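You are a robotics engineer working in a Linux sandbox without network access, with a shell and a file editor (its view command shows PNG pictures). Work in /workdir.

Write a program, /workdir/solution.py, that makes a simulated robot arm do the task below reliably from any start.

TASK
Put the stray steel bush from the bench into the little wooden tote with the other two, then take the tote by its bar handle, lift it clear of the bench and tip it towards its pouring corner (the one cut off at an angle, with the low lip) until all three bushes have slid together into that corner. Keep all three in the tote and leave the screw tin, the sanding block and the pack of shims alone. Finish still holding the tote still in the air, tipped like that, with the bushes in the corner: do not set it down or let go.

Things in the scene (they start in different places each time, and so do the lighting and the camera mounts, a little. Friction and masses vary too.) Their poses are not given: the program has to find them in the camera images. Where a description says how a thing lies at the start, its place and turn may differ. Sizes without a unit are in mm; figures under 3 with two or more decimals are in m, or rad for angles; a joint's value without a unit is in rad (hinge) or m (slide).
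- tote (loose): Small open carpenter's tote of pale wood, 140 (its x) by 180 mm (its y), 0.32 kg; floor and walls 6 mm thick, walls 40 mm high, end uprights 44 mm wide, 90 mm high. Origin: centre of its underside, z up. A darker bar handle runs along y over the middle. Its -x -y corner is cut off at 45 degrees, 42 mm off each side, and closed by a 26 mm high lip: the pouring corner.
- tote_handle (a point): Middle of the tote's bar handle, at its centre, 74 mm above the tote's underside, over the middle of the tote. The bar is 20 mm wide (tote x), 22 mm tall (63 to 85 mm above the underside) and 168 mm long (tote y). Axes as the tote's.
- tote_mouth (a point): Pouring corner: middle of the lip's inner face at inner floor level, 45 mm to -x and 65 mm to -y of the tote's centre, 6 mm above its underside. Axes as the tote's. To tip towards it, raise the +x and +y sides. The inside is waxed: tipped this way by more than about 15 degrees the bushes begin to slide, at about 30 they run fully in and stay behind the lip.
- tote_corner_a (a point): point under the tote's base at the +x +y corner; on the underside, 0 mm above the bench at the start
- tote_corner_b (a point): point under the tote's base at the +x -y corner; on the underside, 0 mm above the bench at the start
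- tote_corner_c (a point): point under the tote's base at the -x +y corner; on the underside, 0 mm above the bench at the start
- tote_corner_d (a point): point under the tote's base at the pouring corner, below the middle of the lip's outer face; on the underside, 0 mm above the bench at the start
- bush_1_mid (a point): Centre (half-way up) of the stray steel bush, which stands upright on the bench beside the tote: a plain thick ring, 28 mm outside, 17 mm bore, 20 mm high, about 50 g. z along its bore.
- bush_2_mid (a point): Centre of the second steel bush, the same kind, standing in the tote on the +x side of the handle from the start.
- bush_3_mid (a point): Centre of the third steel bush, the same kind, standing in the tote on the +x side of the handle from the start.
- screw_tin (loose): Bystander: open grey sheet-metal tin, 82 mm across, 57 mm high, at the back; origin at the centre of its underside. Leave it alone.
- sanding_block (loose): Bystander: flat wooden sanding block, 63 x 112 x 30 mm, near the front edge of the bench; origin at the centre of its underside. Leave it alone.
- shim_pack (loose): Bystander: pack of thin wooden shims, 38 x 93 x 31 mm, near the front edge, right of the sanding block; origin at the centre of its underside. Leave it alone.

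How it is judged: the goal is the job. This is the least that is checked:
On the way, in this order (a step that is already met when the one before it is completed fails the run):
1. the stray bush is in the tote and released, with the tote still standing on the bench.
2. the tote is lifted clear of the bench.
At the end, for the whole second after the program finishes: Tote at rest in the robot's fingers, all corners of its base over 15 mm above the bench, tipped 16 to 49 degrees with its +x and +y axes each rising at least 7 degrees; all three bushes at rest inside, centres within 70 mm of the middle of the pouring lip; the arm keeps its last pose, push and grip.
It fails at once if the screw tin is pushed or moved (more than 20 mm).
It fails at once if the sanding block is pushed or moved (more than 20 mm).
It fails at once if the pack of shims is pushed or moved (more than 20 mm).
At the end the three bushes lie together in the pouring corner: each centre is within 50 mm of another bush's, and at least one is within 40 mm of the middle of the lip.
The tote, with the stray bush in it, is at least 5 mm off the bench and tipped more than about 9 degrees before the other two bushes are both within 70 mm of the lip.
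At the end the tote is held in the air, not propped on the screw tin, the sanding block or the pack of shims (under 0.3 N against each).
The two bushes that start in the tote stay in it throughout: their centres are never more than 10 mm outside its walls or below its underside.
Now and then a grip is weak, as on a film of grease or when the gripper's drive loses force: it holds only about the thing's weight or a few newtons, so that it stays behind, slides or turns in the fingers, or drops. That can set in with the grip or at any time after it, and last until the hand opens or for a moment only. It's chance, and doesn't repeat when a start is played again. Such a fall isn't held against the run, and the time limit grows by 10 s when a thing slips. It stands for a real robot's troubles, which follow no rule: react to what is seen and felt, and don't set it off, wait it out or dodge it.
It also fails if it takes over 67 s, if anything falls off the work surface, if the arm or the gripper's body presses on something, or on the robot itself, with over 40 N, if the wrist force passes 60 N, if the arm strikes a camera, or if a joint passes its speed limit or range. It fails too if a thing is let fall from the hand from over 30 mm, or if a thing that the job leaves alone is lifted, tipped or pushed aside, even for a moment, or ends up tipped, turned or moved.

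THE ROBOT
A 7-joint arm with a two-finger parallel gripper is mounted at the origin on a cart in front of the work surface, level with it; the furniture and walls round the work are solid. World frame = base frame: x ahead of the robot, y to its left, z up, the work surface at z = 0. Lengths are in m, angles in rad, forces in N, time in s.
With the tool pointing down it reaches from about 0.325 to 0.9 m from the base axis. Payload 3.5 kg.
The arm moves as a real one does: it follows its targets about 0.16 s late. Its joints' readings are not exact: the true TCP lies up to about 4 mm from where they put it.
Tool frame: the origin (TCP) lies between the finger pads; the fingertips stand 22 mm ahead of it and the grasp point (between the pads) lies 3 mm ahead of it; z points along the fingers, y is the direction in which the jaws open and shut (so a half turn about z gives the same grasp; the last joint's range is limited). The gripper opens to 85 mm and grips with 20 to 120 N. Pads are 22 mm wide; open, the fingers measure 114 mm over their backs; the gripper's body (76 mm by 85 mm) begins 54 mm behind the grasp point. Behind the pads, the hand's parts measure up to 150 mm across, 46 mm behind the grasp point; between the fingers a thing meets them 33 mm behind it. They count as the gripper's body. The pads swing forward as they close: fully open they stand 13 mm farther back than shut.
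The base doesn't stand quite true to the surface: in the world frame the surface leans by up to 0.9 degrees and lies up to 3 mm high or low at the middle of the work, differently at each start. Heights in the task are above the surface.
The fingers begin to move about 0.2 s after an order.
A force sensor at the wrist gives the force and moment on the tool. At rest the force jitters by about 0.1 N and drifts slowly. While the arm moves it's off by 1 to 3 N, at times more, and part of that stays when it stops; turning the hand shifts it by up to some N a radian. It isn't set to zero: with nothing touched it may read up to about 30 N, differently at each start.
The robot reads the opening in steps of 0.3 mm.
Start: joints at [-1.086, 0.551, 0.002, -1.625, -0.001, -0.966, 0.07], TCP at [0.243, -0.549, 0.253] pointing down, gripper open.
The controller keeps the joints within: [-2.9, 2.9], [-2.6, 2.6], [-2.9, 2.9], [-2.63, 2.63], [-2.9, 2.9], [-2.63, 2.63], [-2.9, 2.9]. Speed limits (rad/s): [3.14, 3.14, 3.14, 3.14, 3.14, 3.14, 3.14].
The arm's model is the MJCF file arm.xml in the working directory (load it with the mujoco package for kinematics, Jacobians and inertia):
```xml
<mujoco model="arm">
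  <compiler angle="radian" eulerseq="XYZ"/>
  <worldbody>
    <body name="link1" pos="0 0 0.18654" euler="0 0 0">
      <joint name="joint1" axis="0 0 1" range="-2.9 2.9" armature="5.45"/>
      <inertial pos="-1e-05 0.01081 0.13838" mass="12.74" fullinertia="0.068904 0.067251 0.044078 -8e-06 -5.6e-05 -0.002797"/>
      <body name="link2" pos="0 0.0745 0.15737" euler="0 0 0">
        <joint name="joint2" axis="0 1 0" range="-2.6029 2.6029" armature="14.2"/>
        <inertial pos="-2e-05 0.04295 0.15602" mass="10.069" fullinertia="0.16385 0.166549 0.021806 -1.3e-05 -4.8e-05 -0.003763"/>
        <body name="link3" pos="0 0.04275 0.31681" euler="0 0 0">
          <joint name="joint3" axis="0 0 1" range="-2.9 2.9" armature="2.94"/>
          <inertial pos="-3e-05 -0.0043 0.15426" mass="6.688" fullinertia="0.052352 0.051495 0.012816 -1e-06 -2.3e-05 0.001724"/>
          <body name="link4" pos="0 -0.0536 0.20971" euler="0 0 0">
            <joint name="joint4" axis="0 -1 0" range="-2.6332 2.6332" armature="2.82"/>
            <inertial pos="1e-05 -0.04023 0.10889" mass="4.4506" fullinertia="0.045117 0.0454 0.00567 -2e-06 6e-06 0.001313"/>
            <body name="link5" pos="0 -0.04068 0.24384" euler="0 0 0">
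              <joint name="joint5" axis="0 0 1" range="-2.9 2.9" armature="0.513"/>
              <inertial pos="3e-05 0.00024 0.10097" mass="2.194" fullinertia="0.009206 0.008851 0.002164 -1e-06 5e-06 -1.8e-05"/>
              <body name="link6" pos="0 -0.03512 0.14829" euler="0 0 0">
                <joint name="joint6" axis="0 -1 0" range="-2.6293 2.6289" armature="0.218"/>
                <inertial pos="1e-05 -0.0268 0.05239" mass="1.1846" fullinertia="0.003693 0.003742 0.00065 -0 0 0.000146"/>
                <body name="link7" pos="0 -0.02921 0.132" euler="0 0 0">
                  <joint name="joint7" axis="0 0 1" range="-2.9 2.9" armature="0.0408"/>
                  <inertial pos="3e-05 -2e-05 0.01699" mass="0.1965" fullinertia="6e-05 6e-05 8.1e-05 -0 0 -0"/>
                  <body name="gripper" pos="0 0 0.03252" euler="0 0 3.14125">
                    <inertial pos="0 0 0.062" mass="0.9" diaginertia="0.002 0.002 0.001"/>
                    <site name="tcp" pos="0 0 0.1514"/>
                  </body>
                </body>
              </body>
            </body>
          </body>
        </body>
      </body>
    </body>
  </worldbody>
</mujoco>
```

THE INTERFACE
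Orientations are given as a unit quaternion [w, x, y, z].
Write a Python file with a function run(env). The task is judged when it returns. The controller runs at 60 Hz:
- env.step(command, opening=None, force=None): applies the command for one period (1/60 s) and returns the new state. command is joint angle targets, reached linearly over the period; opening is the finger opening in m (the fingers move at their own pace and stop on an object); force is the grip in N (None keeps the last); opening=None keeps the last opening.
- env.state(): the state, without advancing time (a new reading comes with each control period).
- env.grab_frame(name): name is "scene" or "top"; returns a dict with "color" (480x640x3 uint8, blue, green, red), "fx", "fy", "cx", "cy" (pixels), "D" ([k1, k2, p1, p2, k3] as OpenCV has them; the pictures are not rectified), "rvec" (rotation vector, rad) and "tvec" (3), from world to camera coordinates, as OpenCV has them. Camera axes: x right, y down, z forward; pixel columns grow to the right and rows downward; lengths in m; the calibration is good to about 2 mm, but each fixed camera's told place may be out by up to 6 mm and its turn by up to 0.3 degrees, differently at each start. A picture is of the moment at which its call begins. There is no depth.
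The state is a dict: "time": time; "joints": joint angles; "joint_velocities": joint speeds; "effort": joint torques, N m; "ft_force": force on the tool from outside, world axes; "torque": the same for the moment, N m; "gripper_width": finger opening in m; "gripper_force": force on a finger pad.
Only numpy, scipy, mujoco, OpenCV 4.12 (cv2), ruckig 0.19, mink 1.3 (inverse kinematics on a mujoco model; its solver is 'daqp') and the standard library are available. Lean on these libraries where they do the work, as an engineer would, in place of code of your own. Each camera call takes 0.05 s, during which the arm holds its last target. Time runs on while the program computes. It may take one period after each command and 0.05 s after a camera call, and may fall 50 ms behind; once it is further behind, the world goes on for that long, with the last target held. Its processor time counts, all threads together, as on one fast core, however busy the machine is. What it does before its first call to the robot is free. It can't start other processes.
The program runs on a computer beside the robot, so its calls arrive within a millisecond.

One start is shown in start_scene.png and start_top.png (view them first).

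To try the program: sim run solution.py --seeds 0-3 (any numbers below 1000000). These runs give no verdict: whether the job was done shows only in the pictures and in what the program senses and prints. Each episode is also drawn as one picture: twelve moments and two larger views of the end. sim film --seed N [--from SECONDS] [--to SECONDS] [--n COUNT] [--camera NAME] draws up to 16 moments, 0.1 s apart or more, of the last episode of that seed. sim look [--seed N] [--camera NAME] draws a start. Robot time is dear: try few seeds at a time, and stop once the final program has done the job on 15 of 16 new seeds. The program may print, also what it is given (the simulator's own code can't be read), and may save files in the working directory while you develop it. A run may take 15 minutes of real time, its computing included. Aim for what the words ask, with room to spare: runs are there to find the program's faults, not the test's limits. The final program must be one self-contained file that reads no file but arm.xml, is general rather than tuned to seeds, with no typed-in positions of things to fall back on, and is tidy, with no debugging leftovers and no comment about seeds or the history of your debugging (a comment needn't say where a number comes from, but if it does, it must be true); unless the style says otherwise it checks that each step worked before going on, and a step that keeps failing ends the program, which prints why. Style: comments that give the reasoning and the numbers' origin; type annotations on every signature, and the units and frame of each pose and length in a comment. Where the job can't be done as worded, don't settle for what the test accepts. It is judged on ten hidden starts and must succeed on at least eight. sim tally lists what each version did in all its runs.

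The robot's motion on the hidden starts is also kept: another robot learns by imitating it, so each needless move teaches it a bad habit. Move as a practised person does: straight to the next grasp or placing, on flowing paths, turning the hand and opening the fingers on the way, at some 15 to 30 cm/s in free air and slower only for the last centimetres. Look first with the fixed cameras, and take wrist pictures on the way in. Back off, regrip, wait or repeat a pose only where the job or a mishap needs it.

View /workdir/start_scene.png

View /workdir/start_top.png

```bash
cd /workdir; ls -la; cat arm.xml; sim --help; sim run --help; sim look --help; sim film --help; nproc; python -V
```

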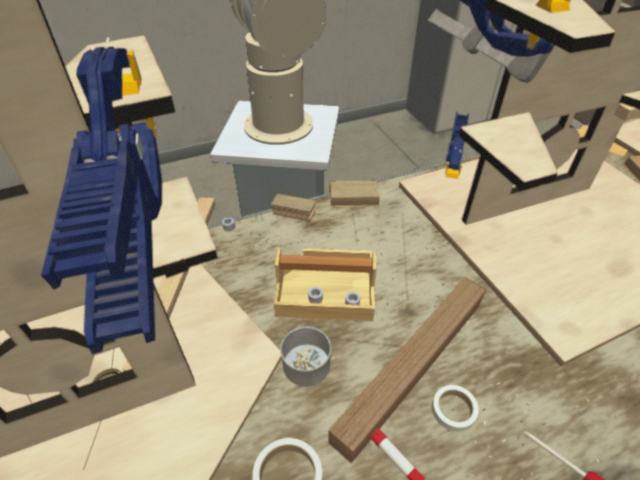

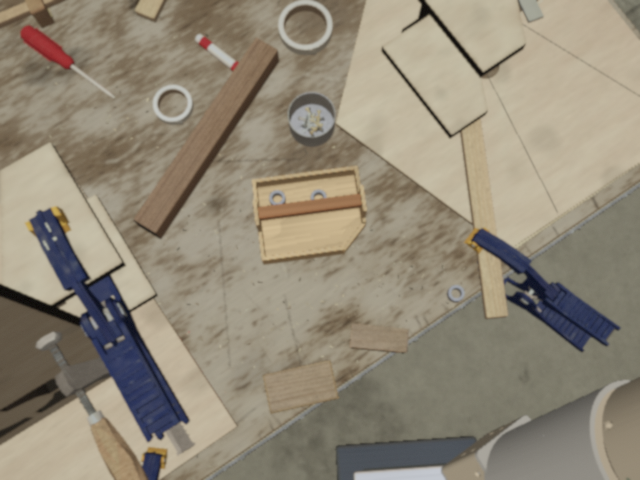

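```text
total 816
drwxr-xr-x  3 agent agent   4096 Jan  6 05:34 .
drwxr-xr-x 23 root  root    4096 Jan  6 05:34 ..
-rw-r--r--  1 agent agent   2423 Jan  1  1970 arm.xml
drwxr-xr-x  2 agent agent   4096 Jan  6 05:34 pics
-rw-r--r--  1 agent agent 444616 Jan  1  1970 start_scene.png
-rw-r--r--  1 agent agent 368945 Jan  1  1970 start_top.png
<mujoco model="arm">
  <compiler angle="radian" eulerseq="XYZ"/>
  <worldbody>
    <body name="link1" pos="0 0 0.18654" euler="0 0 0">
      <joint name="joint1" axis="0 0 1" range="-2.9 2.9" armature="5.45"/>
      <inertial pos="-1e-05 0.01081 0.13838" mass="12.74" fullinertia="0.068904 0.067251 0.044078 -8e-06 -5.6e-05 -0.002797"/>
      <body name="link2" pos="0 0.0745 0.15737" euler="0 0 0">
        <joint name="joint2" axis="0 1 0" range="-2.6029 2.6029" armature="14.2"/>
        <inertial pos="-2e-05 0.04295 0.15602" mass="10.069" fullinertia="0.16385 0.166549 0.021806 -1.3e-05 -4.8e-05 -0.003763"/>
        <body name="link3" pos="0 0.04275 0.31681" euler="0 0 0">
          <joint name="joint3" axis="0 0 1" range="-2.9 2.9" armature="2.94"/>
          <inertial pos="-3e-05 -0.0043 0.15426" mass="6.688" fullinertia="0.052352 0.051495 0.012816 -1e-06 -2.3e-05 0.001724"/>
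          <body name="link4" pos="0 -0.0536 0.20971" euler="0 0 0">
            <joint name="joint4" axis="0 -1 0" range="-2.6332 2.6332" armature="2.82"/>
            <inertial pos="1e-05 -0.04023 0.10889" mass="4.4506" fullinertia="0.045117 0.0454 0.00567 -2e-06 6e-06 0.001313"/>
            <body name="link5" pos="0 -0.04068 0.24384" euler="0 0 0">
              <joint name="joint5" axis="0 0 1" range="-2.9 2.9" armature="0.513"/>
              <inertial pos="3e-05 0.00024 0.10097" mass="2.194" fullinertia="0.009206 0.008851 0.002164 -1e-06 5e-06 -1.8e-05"/>
              <body name="link6" pos="0 -0.03512 0.14829" euler="0 0 0">
                <joint name="joint6" axis="0 -1 0" range="-2.6293 2.6289" armature="0.218"/>
                <inertial pos="1e-05 -0.0268 0.05239" mass="1.1846" fullinertia="0.003693 0.003742 0.00065 -0 0 0.000146"/>
                <body name="link7" pos="0 -0.02921 0.132" euler="0 0 0">
                  <joint name="joint7" axis="0 0 1" range="-2.9 2.9" armature="0.0408"/>
                  <inertial pos="3e-05 -2e-05 0.01699" mass="0.1965" fullinertia="6e-05 6e-05 8.1e-05 -0 0 -0"/>
                  <body name="gripper" pos="0 0 0.03252" euler="0 0 3.14125">
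                    <inertial pos="0 0 0.062" mass="0.9" diaginertia="0.002 0.002 0.001"/>
                    <site name="tcp" pos="0 0 0.1514"/>
                  </body>
                </body>
              </body>
            </body>
          </body>
        </body>
      </body>
    </body>
  </worldbody>
</mujoco>usage: sim [-h] {run,look,film,tally} ...

positional arguments:
  {run,look,film,tally}

options:
  -h, --help            show this help message and exit
usage: sim run [-h] [--seeds SEEDS] [--film] program

positional arguments:
  program

options:
  -h, --help     show this help message and exit
  --seeds SEEDS
  --film
usage: sim look [-h] [--seed SEED] [--camera CAMERA]

options:
  -h, --help       show this help message and exit
  --seed SEED
  --camera CAMERA
usage: sim film [-h] [--seed SEED] [--from START] [--to STOP] [--n N]
                [--camera CAMERA]

options:
  -h, --help       show this help message and exit
  --seed SEED
  --from START
  --to STOP
  --n N
  --camera CAMERA
4
Python 3.13.15
```

```bash
cd /workdir; mkdir -p dev data; cat > dev/cap.py <<'E'
import pickle, time, numpy as np, os
def run(env):
    s=env.state()
    fr={n:env.grab_frame(n) for n in ("top","scene")}
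    fr2={n:env.grab_frame(n) for n in ("top","scene")}
    k=len(os.listdir('/workdir/data'))
    pickle.dump((fr,fr2,s),open(f'/workdir/data/f{k:03d}.pkl','wb'))
    print(k,s)
    for n in fr: print(n,{a:b for a,b in fr[n].items() if a!='color'})
E
time sim run dev/cap.py --seeds 0-3; ls data pics; sim look --seed 5; sim tally
```

```text
seed 0: ran (1.5 s)
  peaks (forces smoothed over 0.04 s; joint_speed as a share of its limit): {'wrist_N': 0.23, 'joint_speed': 0.0}
  printed:
    3 {'time': 0.0, 'joints': array([-1.08610601e+00,  5.60178162e-01,  3.26795631e-03, -1.62456655e+00,
            8.90418825e-05, -9.65563119e-01,  7.03051162e-02]), 'joint_velocities': array([-0.00383958, -0.00093081, -0.00227434,  0.00092279, -0.00039312,
            0.00134845,  0.00031597]), 'effort': array([-6.75138739e-01, -6.60247301e+01, -5.70188713e+00,  1.90708014e+01,
           -1.23915036e+00, -2.17485968e-02,  1.07459567e-02]), 'ft_force': array([  9.30174172,  17.92092263, -30.02028581]), 'torque': array([ 0.56681092, -0.03126918,  0.1546784 ]), 'gripper_force': 0.0, 'gripper_width': 0.08549999999999999}
    top {'fx': 835.0656921684962, 'fy': 835.0656921684962, 'cx': 329.3067918017972, 'cy': 233.3777847694661, 'D': array([0.00809501, 0.        , 0.        , 0.        , 0.        ]), 'rvec': array([ 2.1051338 , -2.11629838,  0.2093009 ]), 'tvec': array([0.20785995, 0.52816246, 1.28144211])}
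    scene {'fx': 449.96543133420926, 'fy': 449.96543133420926, 'cx': 318.7268395964592, 'cy': 241.25565124491337, 'D': array([-0.0432775,  0.       ,  0.       ,  0.       ,  0.       ]), 'rvec': array([ 1.63767261,  1.86001176, -0.8198797 ]), 'tvec': array([-0.11134263, -0.29021725,  1.28614358])}
seed 1: ran (1.5 s)
  peaks (forces smoothed over 0.04 s; joint_speed as a share of its limit): {'wrist_N': 0.18, 'joint_speed': 0.0}
  printed:
    2 {'time': 0.0, 'joints': array([-1.08631177e+00,  5.51422989e-01,  3.17290735e-03, -1.63005726e+00,
            2.95779811e-05, -9.65548739e-01,  7.02991710e-02]), 'joint_velocities': array([-3.10208691e-03, -6.32162197e-05,  1.23754331e-04,  5.92736279e-04,
            2.03774140e-04,  1.48492098e-03,  7.35741870e-04]), 'effort': array([ 6.49548690e-01, -6.93501619e+01, -5.40746910e+00,  1.71829962e+01,
           -1.16496139e+00, -2.55291530e-02,  1.04492006e-02]), 'ft_force': array([  2.68059505, -17.05389788,  -7.74030996]), 'torque': array([ 0.04530611, -0.00699228,  0.01136546]), 'gripper_force': 0.0, 'gripper_width': 0.08549999999999999}
    top {'fx': 835.0656921684962, 'fy': 835.0656921684962, 'cx': 329.3067918017972, 'cy': 233.3777847694661, 'D': array([0.00809501, 0.        , 0.        , 0.        , 0.        ]), 'rvec': array([ 2.11655383, -2.15627737,  0.1861612 ]), 'tvec': array([0.19771833, 0.49387579, 1.29564819])}
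    scene {'fx': 449.96543133420926, 'fy': 449.96543133420926, 'cx': 318.7268395964592, 'cy': 241.25565124491337, 'D': array([-0.0432775,  0.       ,  0.       ,  0.       ,  0.       ]), 'rvec': array([ 1.63602673,  1.88668466, -0.79790463]), 'tvec': array([-0.12496763, -0.34567245,  1.29326265])}
seed 2: ran (1.5 s)
  peaks (forces smoothed over 0.04 s; joint_speed as a share of its limit): {'wrist_N': 0.16, 'joint_speed': 0.0}
  printed:
    1 {'time': 0.0, 'joints': array([-1.08602603e+00,  5.51422371e-01,  3.33422533e-03, -1.63006975e+00,
            1.06621731e-04, -9.65564797e-01,  7.03009678e-02]), 'joint_velocities': array([-1.92905267e-03,  3.48793785e-04, -8.43554877e-04, -1.00427465e-03,
            5.08270885e-05, -2.19867522e-04,  1.65916266e-04]), 'effort': array([-9.42212260e-01, -6.91732105e+01, -5.82407663e+00,  1.72172333e+01,
           -1.24181292e+00, -1.51762590e-02, -1.84938032e-03]), 'ft_force': array([ -0.69508297,  -6.52378855, -25.7544436 ]), 'torque': array([ 0.17654056, -0.37546247,  0.08876786]), 'gripper_force': 0.0, 'gripper_width': 0.08549999999999999}
    top {'fx': 835.0656921684962, 'fy': 835.0656921684962, 'cx': 329.3067918017972, 'cy': 233.3777847694661, 'D': array([0.00809501, 0.        , 0.        , 0.        , 0.        ]), 'rvec': array([ 2.07513958, -2.14007921,  0.19673408]), 'tvec': array([0.20867757, 0.5066651 , 1.30480097])}
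    scene {'fx': 449.96543133420926, 'fy': 449.96543133420926, 'cx': 318.7268395964592, 'cy': 241.25565124491337, 'D': array([-0.0432775,  0.       ,  0.       ,  0.       ,  0.       ]), 'rvec': array([ 1.61546686,  1.91241753, -0.78072325]), 'tvec': array([-0.09274356, -0.32704061,  1.27639445])}
seed 3: ran (1.5 s)
  peaks (forces smoothed over 0.04 s; joint_speed as a share of its limit): {'wrist_N': 0.14, 'joint_speed': 0.0}
  printed:
    0 {'time': 0.0, 'joints': array([-1.08595725e+00,  5.51425194e-01,  3.38262974e-03, -1.62456765e+00,
            1.61556930e-04, -9.65533717e-01,  7.03017666e-02]), 'joint_velocities': array([-2.54889040e-03,  4.27574455e-04, -2.24406980e-03,  3.63403925e-05,
           -1.05530966e-03, -1.27236265e-03,  4.48999656e-04]), 'effort': array([-9.15312484e-01, -6.99751753e+01, -6.09993342e+00,  1.89144857e+01,
           -1.28121294e+00, -3.10267969e-02,  1.29534041e-02]), 'ft_force': array([ 8.44945937, -0.03747465,  0.78223605]), 'torque': array([-0.00964693, -0.11277984,  0.06294632]), 'gripper_force': 0.0, 'gripper_width': 0.08549999999999999}
    top {'fx': 835.0656921684962, 'fy': 835.0656921684962, 'cx': 329.3067918017972, 'cy': 233.3777847694661, 'D': array([0.00809501, 0.        , 0.        , 0.        , 0.        ]), 'rvec': array([ 2.09739309, -2.12517126,  0.20522277]), 'tvec': array([0.19962379, 0.50656505, 1.29644584])}
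    scene {'fx': 449.96543133420926, 'fy': 449.96543133420926, 'cx': 318.7268395964592, 'cy': 241.25565124491337, 'D': array([-0.0432775,  0.       ,  0.       ,  0.       ,  0.       ]), 'rvec': array([ 1.63339592,  1.89116533, -0.77751238]), 'tvec': array([-0.12948188, -0.31848753,  1.28476912])}
4 run
data:
f000.pkl
f001.pkl
f002.pkl
f003.pkl

pics:
picture: /workdir/pics/look_1.png
version 1, dev/cap.py: 4 runs, on seeds 0-3; peak wrist force 0 N, highest fall 0 mm, largest shift of a thing to be left alone 0 mm
The program as it stands hasn't run.

real	0m6.513s
user	0m0.032s
sys	0m0.000s
```

```bash
cd /workdir; mv data/f003.pkl data/s0.pkl; mv data/f002.pkl data/s1.pkl; mv data/f001.pkl data/s2.pkl; mv data/f000.pkl data/s3.pkl
cat > dev/cap.py <<'E'
import pickle, time, numpy as np, os
def run(env):
    s=env.state()
    fr={n:env.grab_frame(n) for n in ("top","scene")}
    fr2={n:env.grab_frame(n) for n in ("top","scene")}
    k="t%d"%int(abs(fr['top']['tvec'][0])*1e7)
    pickle.dump((fr,fr2,s),open(f'/workdir/data/{k}.pkl','wb'))
    print('KEY',k)
E
sim run dev/cap.py --seeds 4-15 > dev/log; python - <<'E'
import re,os
t=open('dev/log').read()
for s,k in re.findall(r'seed (\d+):.*?KEY (\w+)',t,re.S): os.rename(f'data/{k}.pkl',f'data/s{s}.pkl')
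import pickle,cv2,numpy as np
for n in ('top','scene'):
  for j in range(2):
    ims=[pickle.load(open(f'data/s{i}.pkl','rb'))[0][n]['color'] for i in range(8*j,8*j+8)]
    ims=[im[60:440,150:560] if n=='top' else im[100:480,120:530] for im in ims]
    cv2.imwrite(f'pics/m_{n}{j}.png',np.vstack([np.hstack(ims[:4]),np.hstack(ims[4:])]))
E
ls data
```

View /workdir/pics/m_top0.png

View /workdir/pics/m_top1.png

View /workdir/pics/m_scene0.png

View /workdir/pics/m_scene1.png

```text
s0.pkl
s1.pkl
s10.pkl
s11.pkl
s12.pkl
s13.pkl
s14.pkl
s15.pkl
s2.pkl
s3.pkl
s4.pkl
s5.pkl
s6.pkl
s7.pkl
s8.pkl
s9.pkl
```

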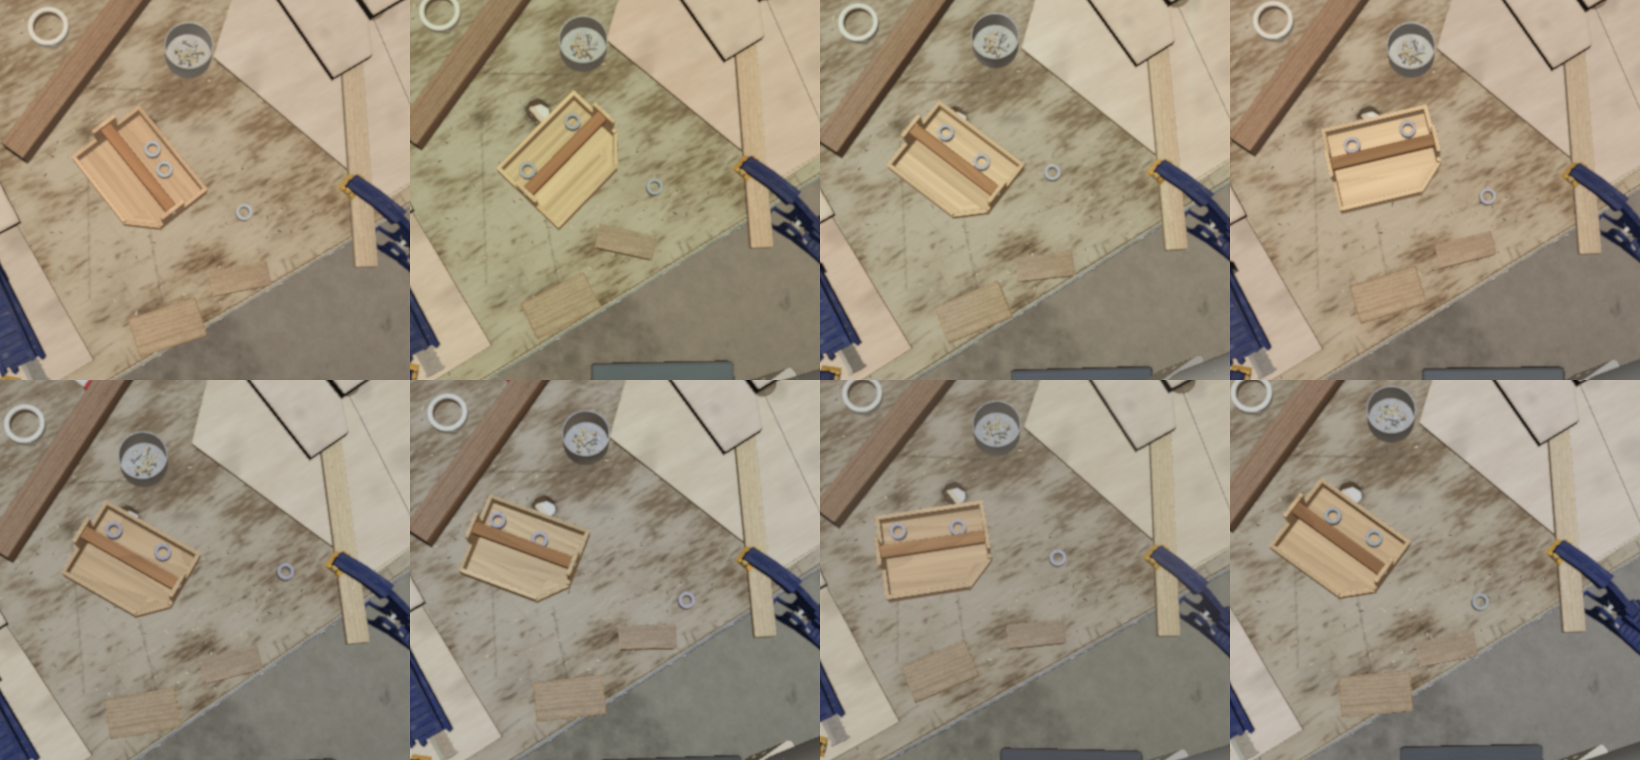

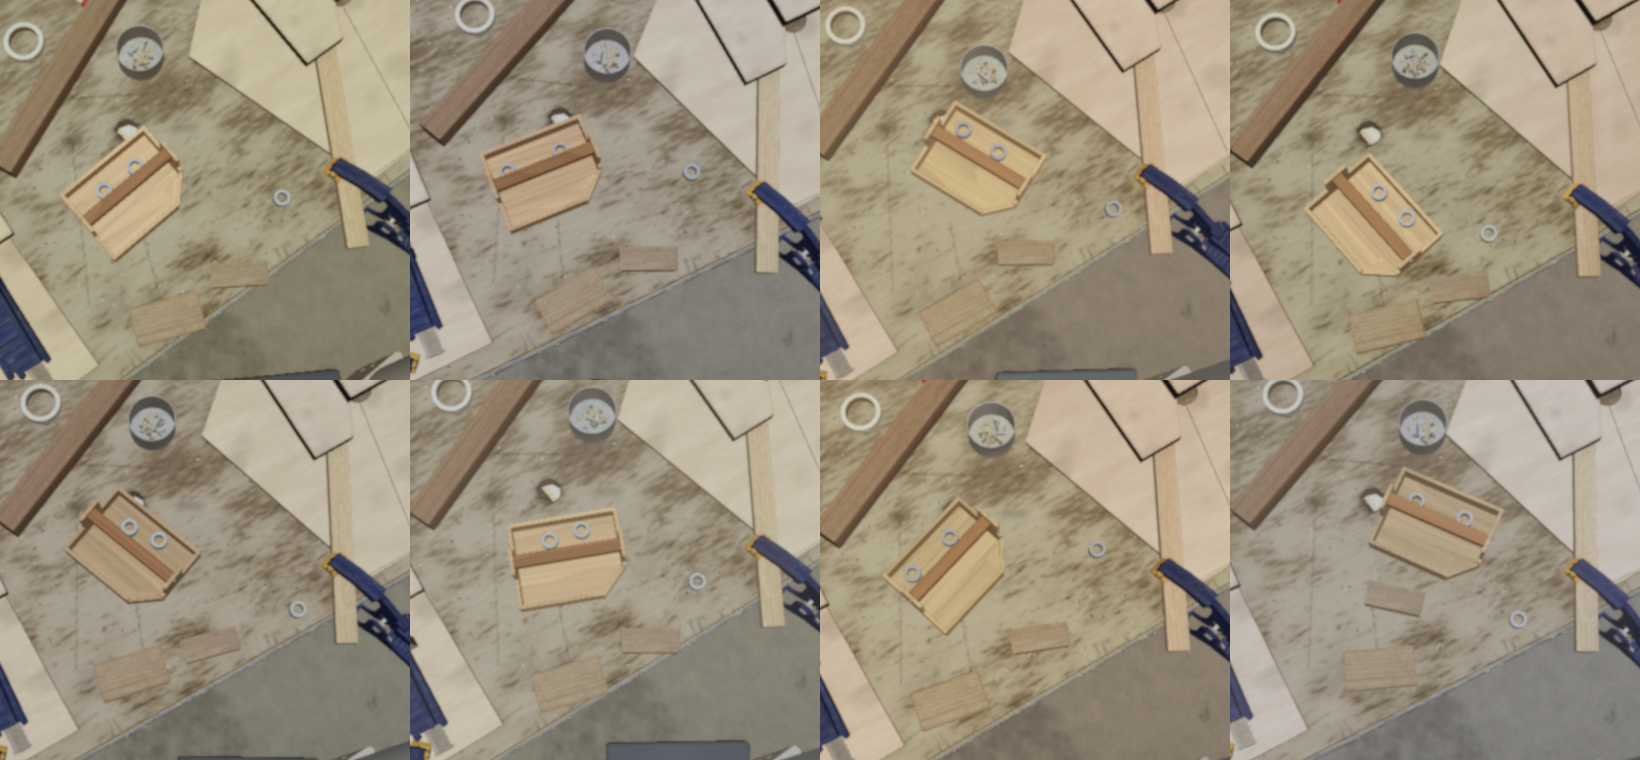

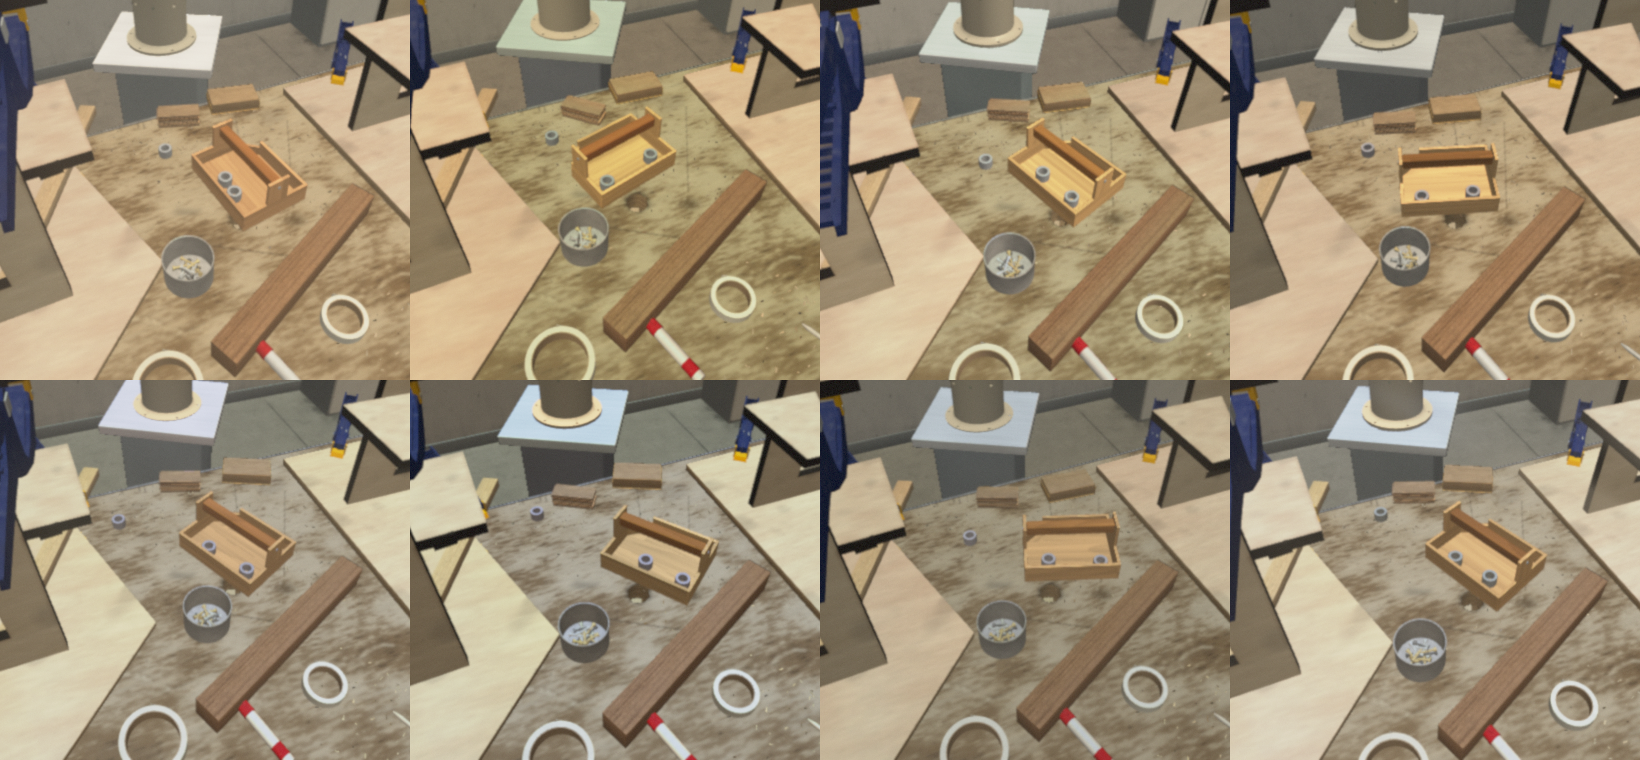

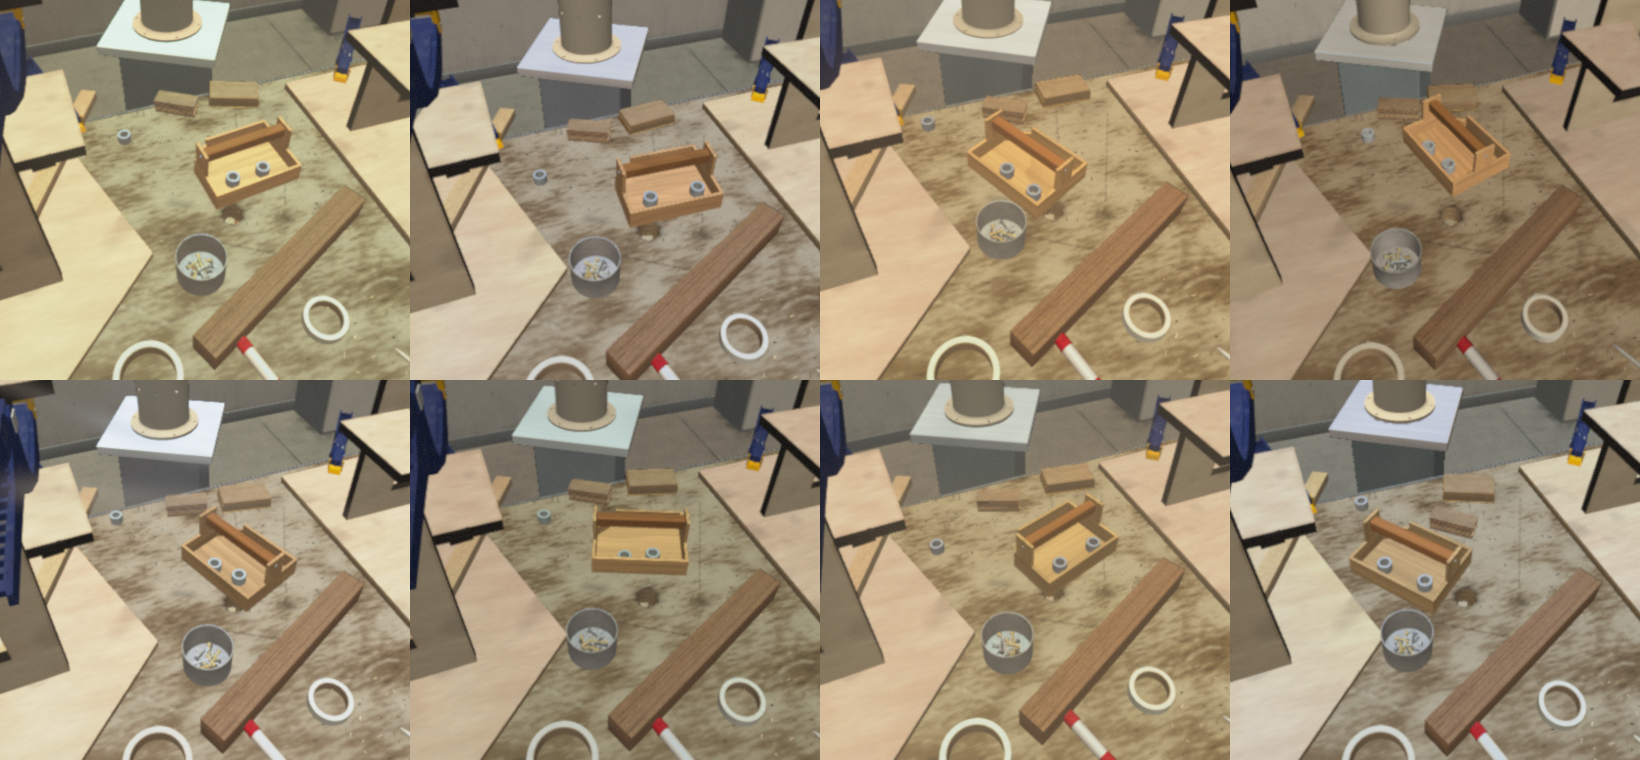

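```bash
cd /workdir; cat > dev/v.py <<'E'
import pickle,cv2,numpy as np
def load(i): return pickle.load(open(f'/workdir/data/s{i}.pkl','rb'))
def proj(f,P):
    K=np.array([[f['fx'],0,f['cx']],[0,f['fy'],f['cy']],[0,0,1]])
    return cv2.projectPoints(np.asarray(P,float).reshape(-1,3),f['rvec'],f['tvec'],K,f['D'])[0].reshape(-1,2)
E
python - <<'E'
import sys; sys.path.insert(0,'dev')
from v import *
fr,fr2,s=load(0)
out=[]
for n in ('top','scene'):
    f=fr[n]; R=cv2.Rodrigues(f['rvec'])[0]; print(n,-R.T@f['tvec'], np.std(f['color'].astype(float)-fr2[n]['color'])/1.414)
    im=cv2.resize(f['color'],None,fx=1.5,fy=1.5,interpolation=cv2.INTER_CUBIC)
    for x in np.arange(0.1,1.01,.1):
        for y in np.arange(-.6,.61,.1):
            p=(proj(f,[x,y,0])[0]*1.5).astype(int); cv2.circle(im,tuple(p),2,(0,0,255),-1); cv2.putText(im,f'{x*10:.0f},{y*10:.0f}',tuple(p),0,.35,(255,0,0))
    out.append(im)
cv2.imwrite('pics/grid.png',np.hstack(out))
rows=[]
for n in ('top','scene'):
    r=[]
    for i in (0,3,14):
        f=load(i)[0][n]; p=proj(f,[.56,0 if n=='top' else 0.0,.03])[0].astype(int)
        r.append(cv2.resize(f['color'][p[1]-80:p[1]+80,p[0]-80:p[0]+80],None,fx=4,fy=4,interpolation=cv2.INTER_CUBIC))
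    rows.append(np.hstack(r))
cv2.imwrite('pics/zoom.png',np.vstack(rows))
E
```

View /workdir/pics/grid.png

View /workdir/pics/zoom.png

View /workdir/pics/look_1.png

```text
top [0.2579277  0.19674733 1.36345848] 0.5977370510529141
scene [1.11727639 0.26181809 0.65873614] 1.2795202442755889
```

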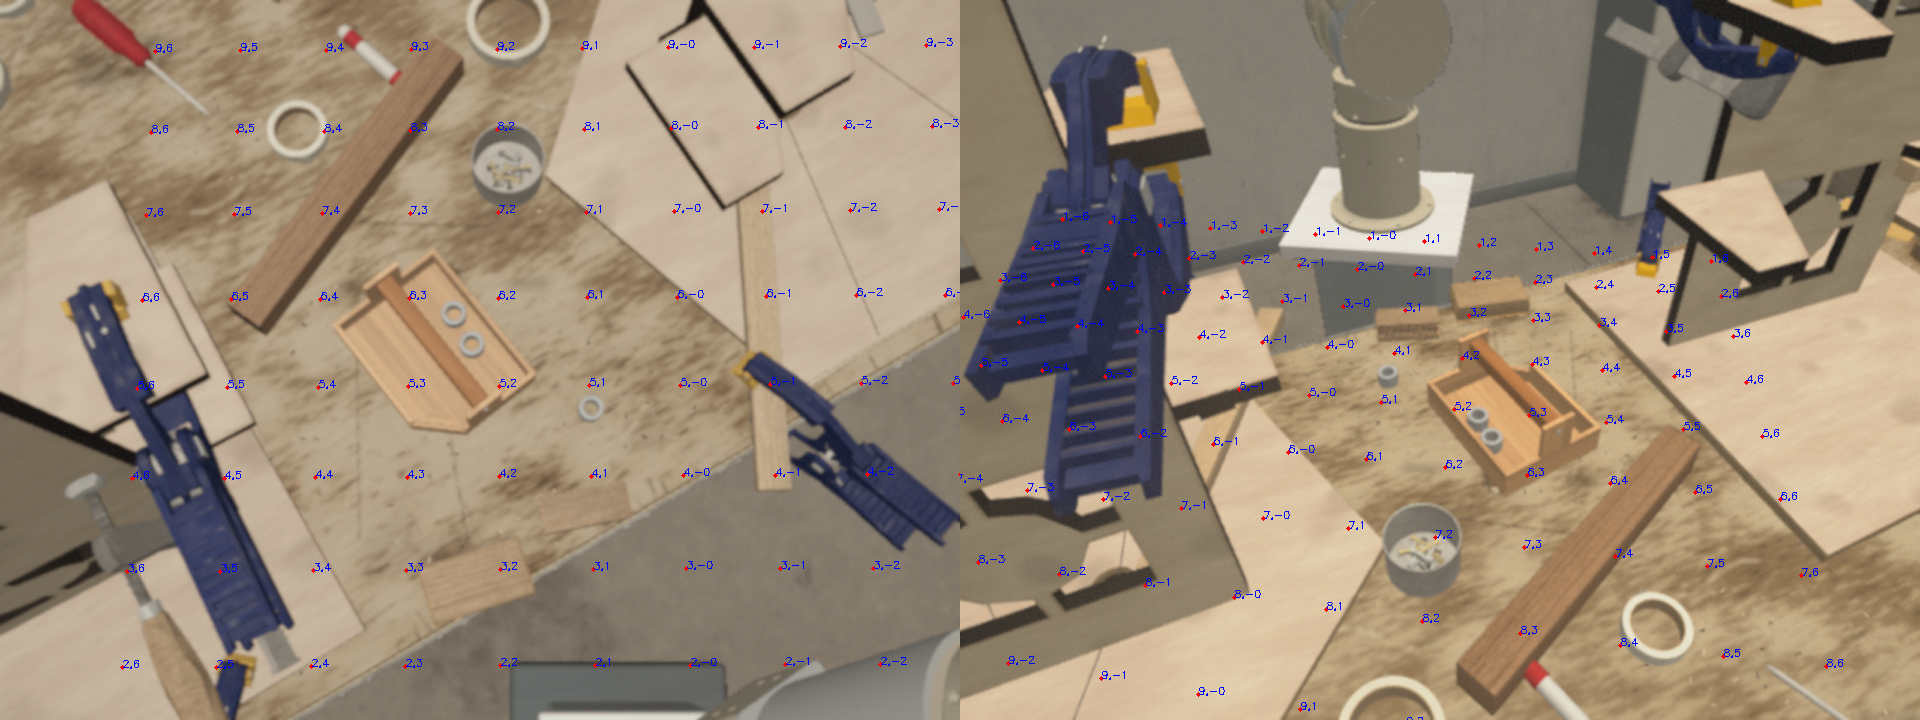

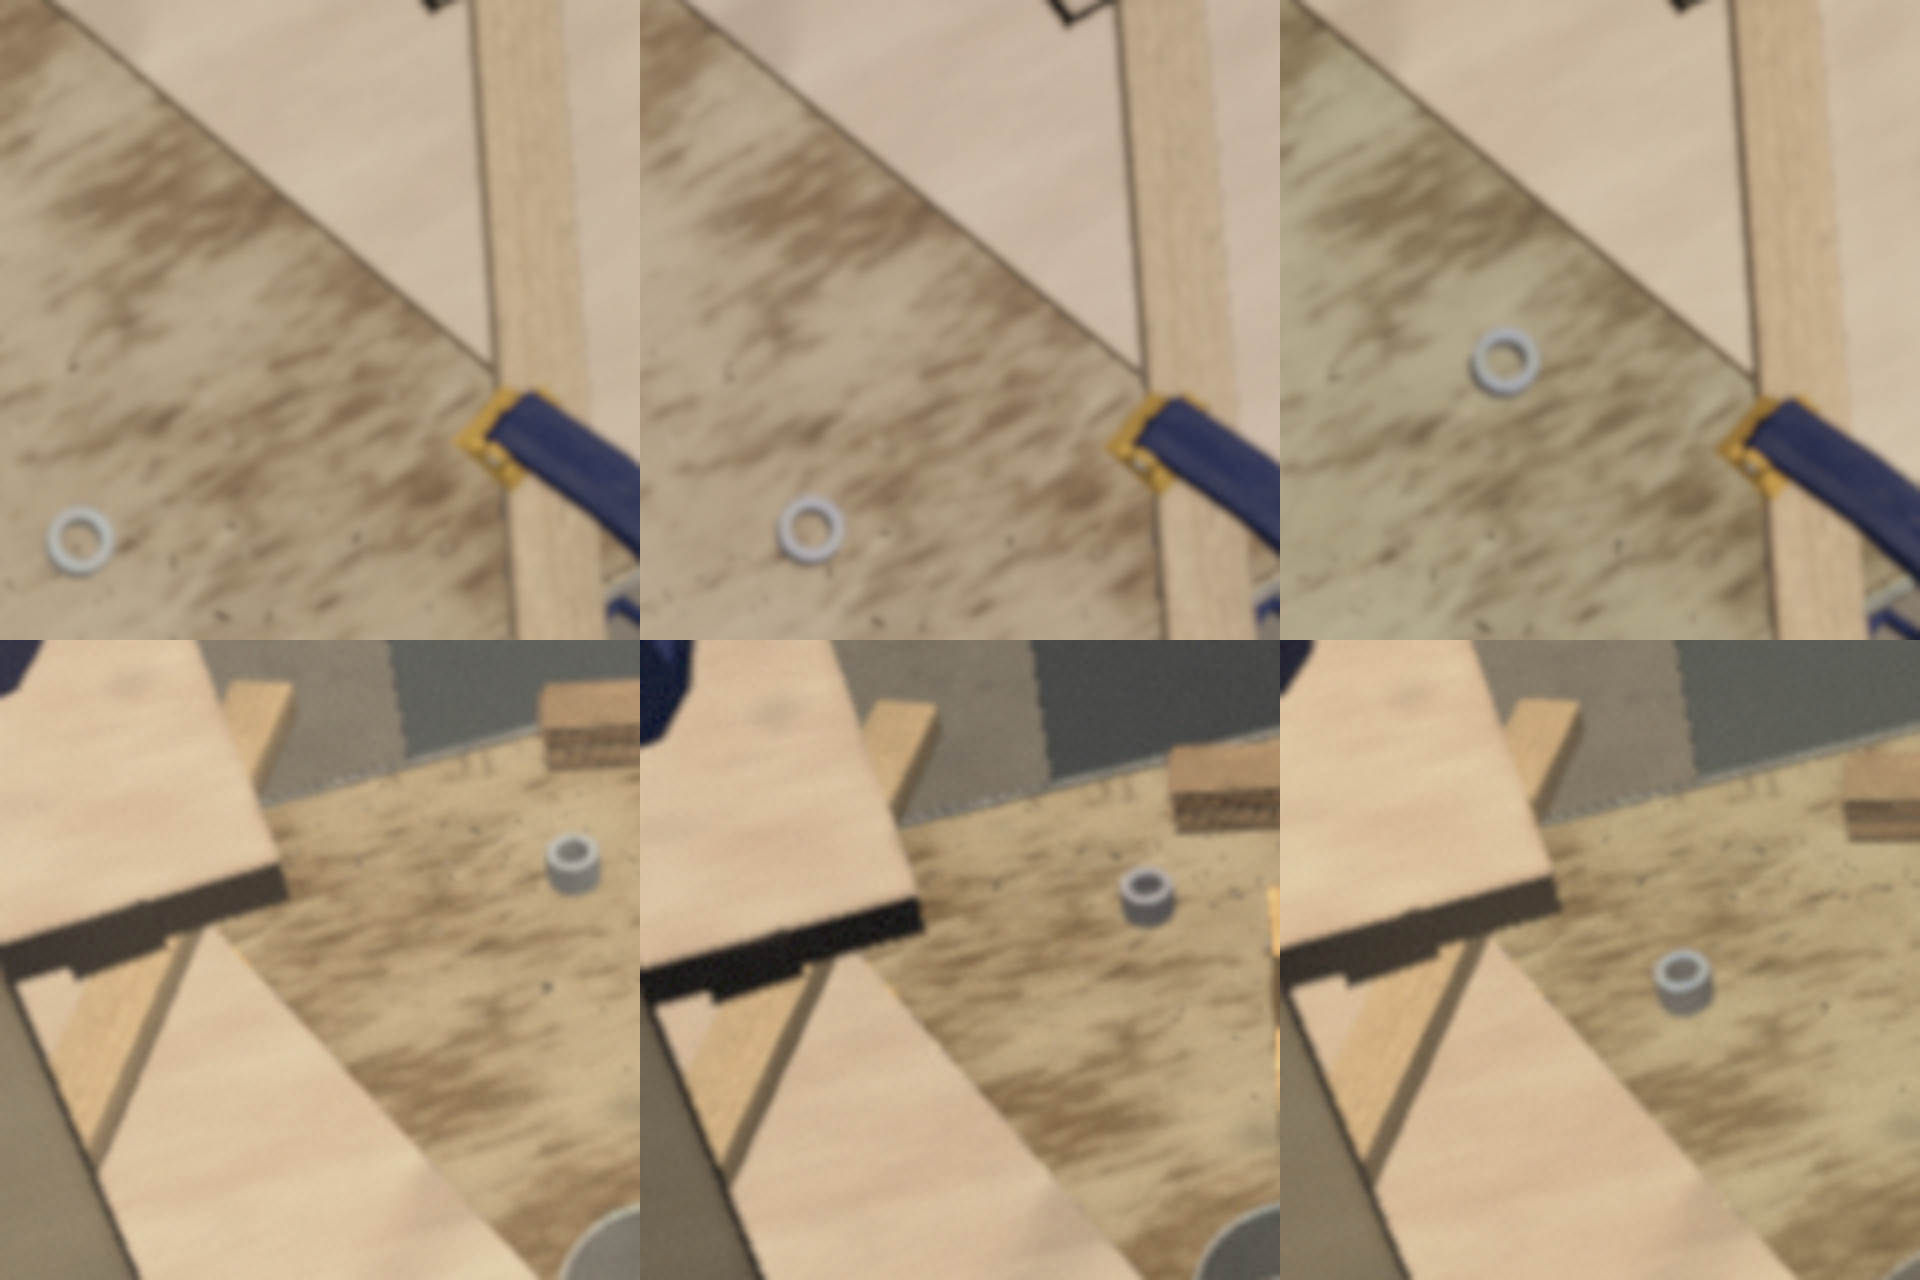

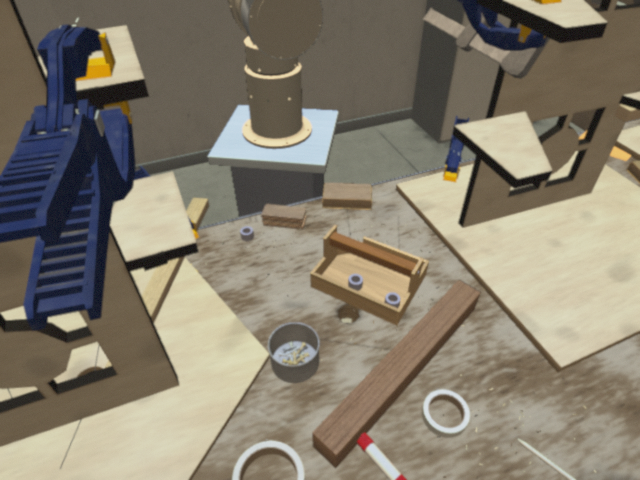

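```bash
cd /workdir; python - <<'E'
import sys; sys.path.insert(0,'dev')
from v import *
rows=[]
for n in ('top','scene'):
    r=[]
    for i in (0,3,15):
        f=load(i)[0][n]; p=proj(f,[.55,.24,.03])[0].astype(int)
        r.append(cv2.resize(f['color'][p[1]-80:p[1]+80,p[0]-80:p[0]+80],None,fx=4,fy=4,interpolation=cv2.INTER_CUBIC))
    rows.append(np.hstack(r))
cv2.imwrite('pics/zoom.png',np.vstack(rows))
fr=load(0)[0]
def ray(f,uv):
    K=np.array([[f['fx'],0,f['cx']],[0,f['fy'],f['cy']],[0,0,1]]);R=cv2.Rodrigues(f['rvec'])[0]
    x=cv2.undistortPoints(np.array([[uv]],float),K,f['D'])[0,0];d=R.T@[x[0],x[1],1];return -R.T@f['tvec'],d/np.linalg.norm(d)
def tri(a,b):
    a=np.array(a)/1.5;b=(np.array(b)-[960,0])/1.5
    A=0;B=0;rs=[ray(fr['top'],a),ray(fr['scene'],b)]
    for o,d in rs: M=np.eye(3)-np.outer(d,d);A=A+M;B=B+M@o
    p=np.linalg.solve(A,B);return p.round(3),np.linalg.norm(np.cross(p-rs[0][0],rs[0][1])).round(4)
print('step corner',tri((722,207),(1238,270)),tri((627,65),(1278,378)))
print('left step',tri((255,423),(1658,193)),tri((175,267),(1757,270)))
print('left upper',tri((207,375),(1838,42)),tri((107,181),(1838,42)))
print('hammer',tri((85,487),(1615,32)),tri((280,660),(1615,32)))
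print('bar',tri((790,488),(1283,310)))
print('beam',tri((262,330),(1672,425)),tri((232,308),(1700,445)))
E
```

View /workdir/pics/zoom.png

```bash
cd /workdir; sim look --seed 0 --camera foo; sim film --seed 0 --n 2; ls pics
```

```text
step corner (array([ 0.611, -0.001,  0.286]), np.float64(0.0005)) (array([0.749, 0.081, 0.283]), np.float64(0.0012))
left step (array([0.418, 0.413, 0.29 ]), np.float64(0.002)) (array([0.558, 0.489, 0.291]), np.float64(0.0027))
left upper (array([0.449, 0.473, 0.456]), np.float64(0.0599)) (array([0.565, 0.485, 0.5  ]), np.float64(0.0027))
hammer (array([0.343, 0.42 , 0.459]), np.float64(0.0746)) (array([0.222, 0.363, 0.401]), np.float64(0.0006))
bar (array([ 0.377, -0.086,  0.047]), np.float64(0.0179))
beam (array([0.552, 0.458, 0.061]), np.float64(0.006)) (array([0.577, 0.49 , 0.058]), np.float64(0.0041))
```

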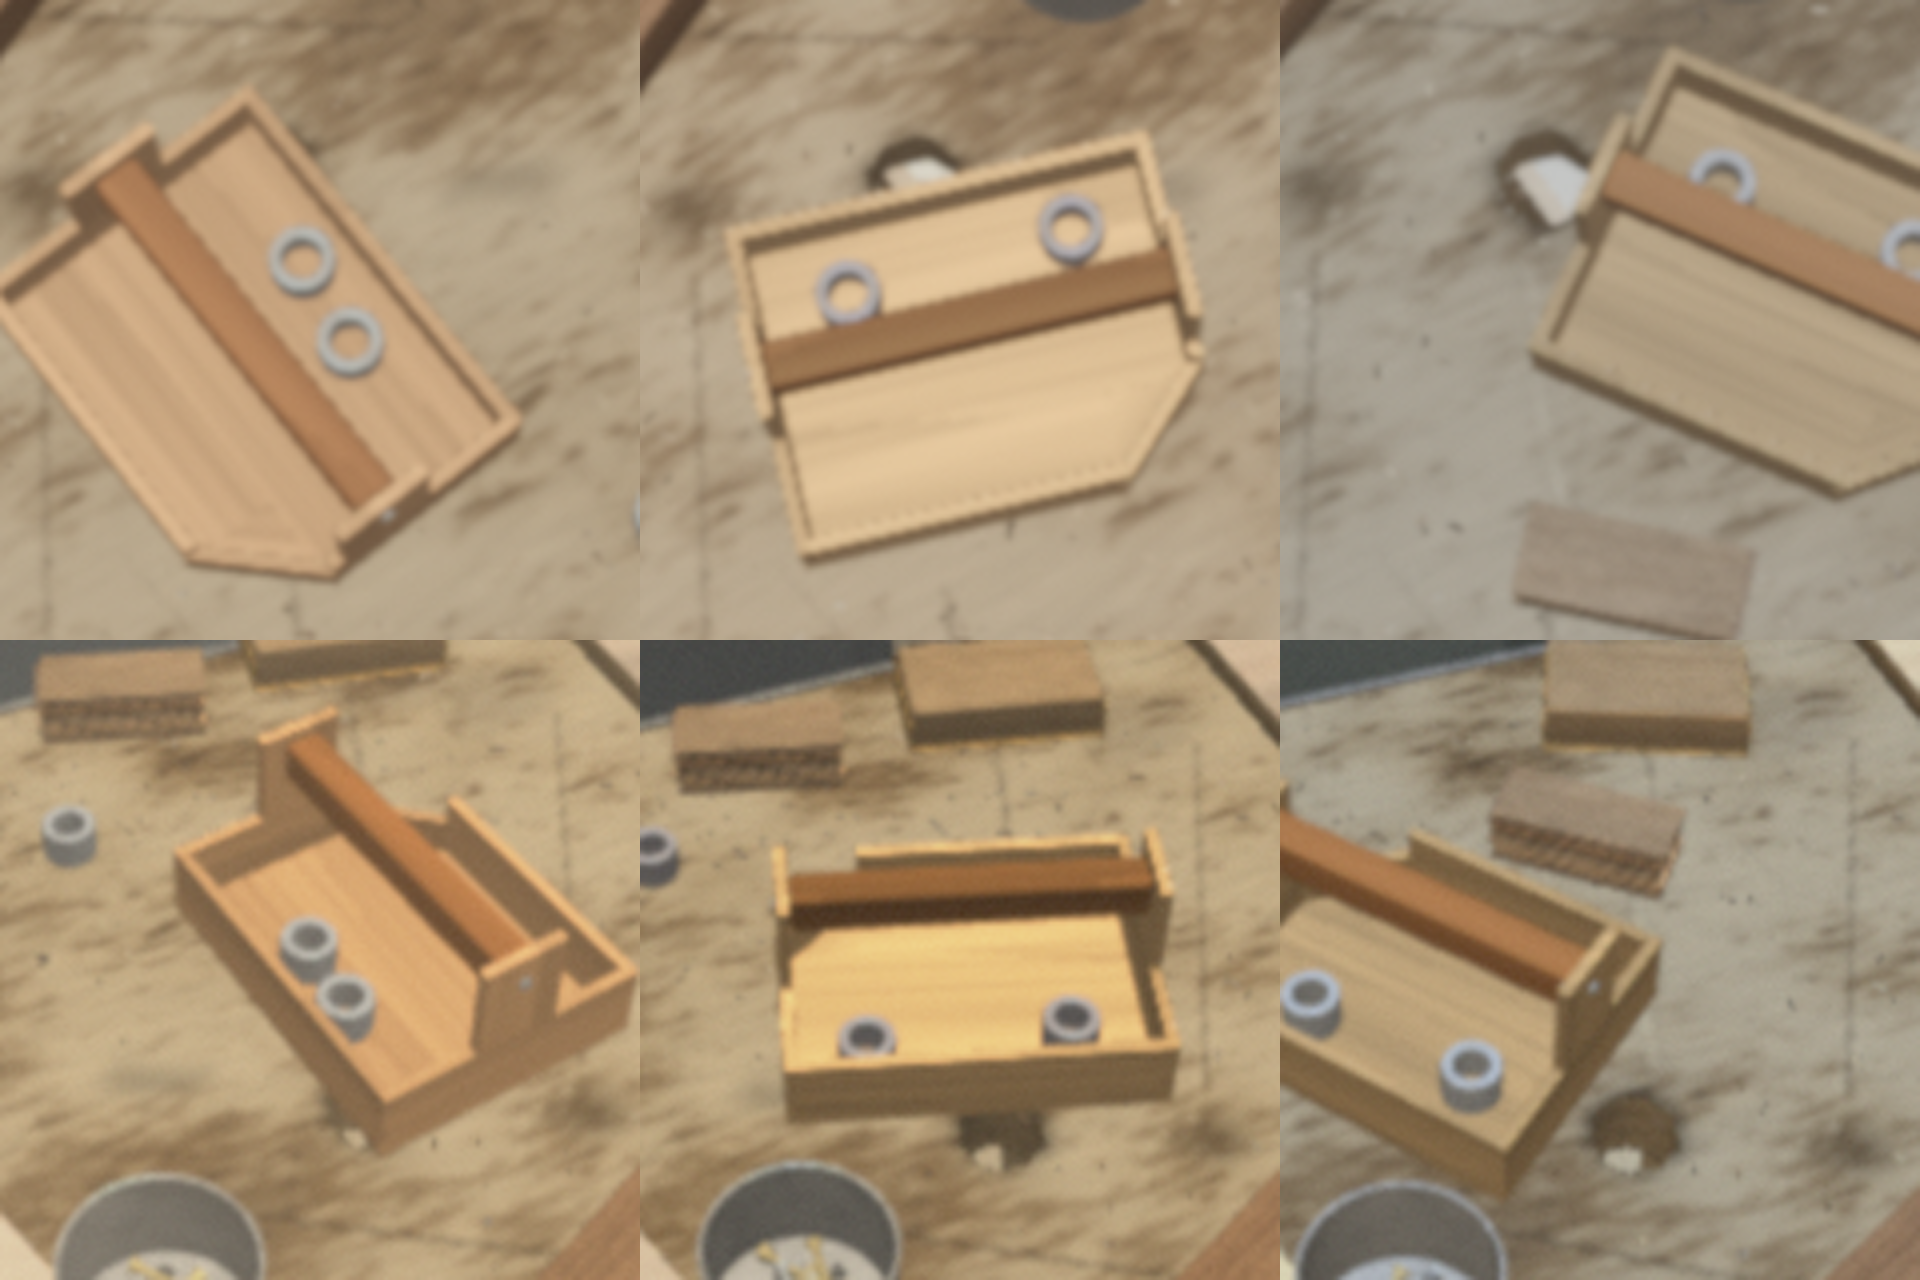

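```text
picture: /workdir/pics/part_0_0.png
grid.png
look_1.png
m_scene0.png
m_scene1.png
m_top0.png
m_top1.png
part_0_0.png
zoom.png
refused: cameras: scene, top
```

View /workdir/pics/part_0_0.png

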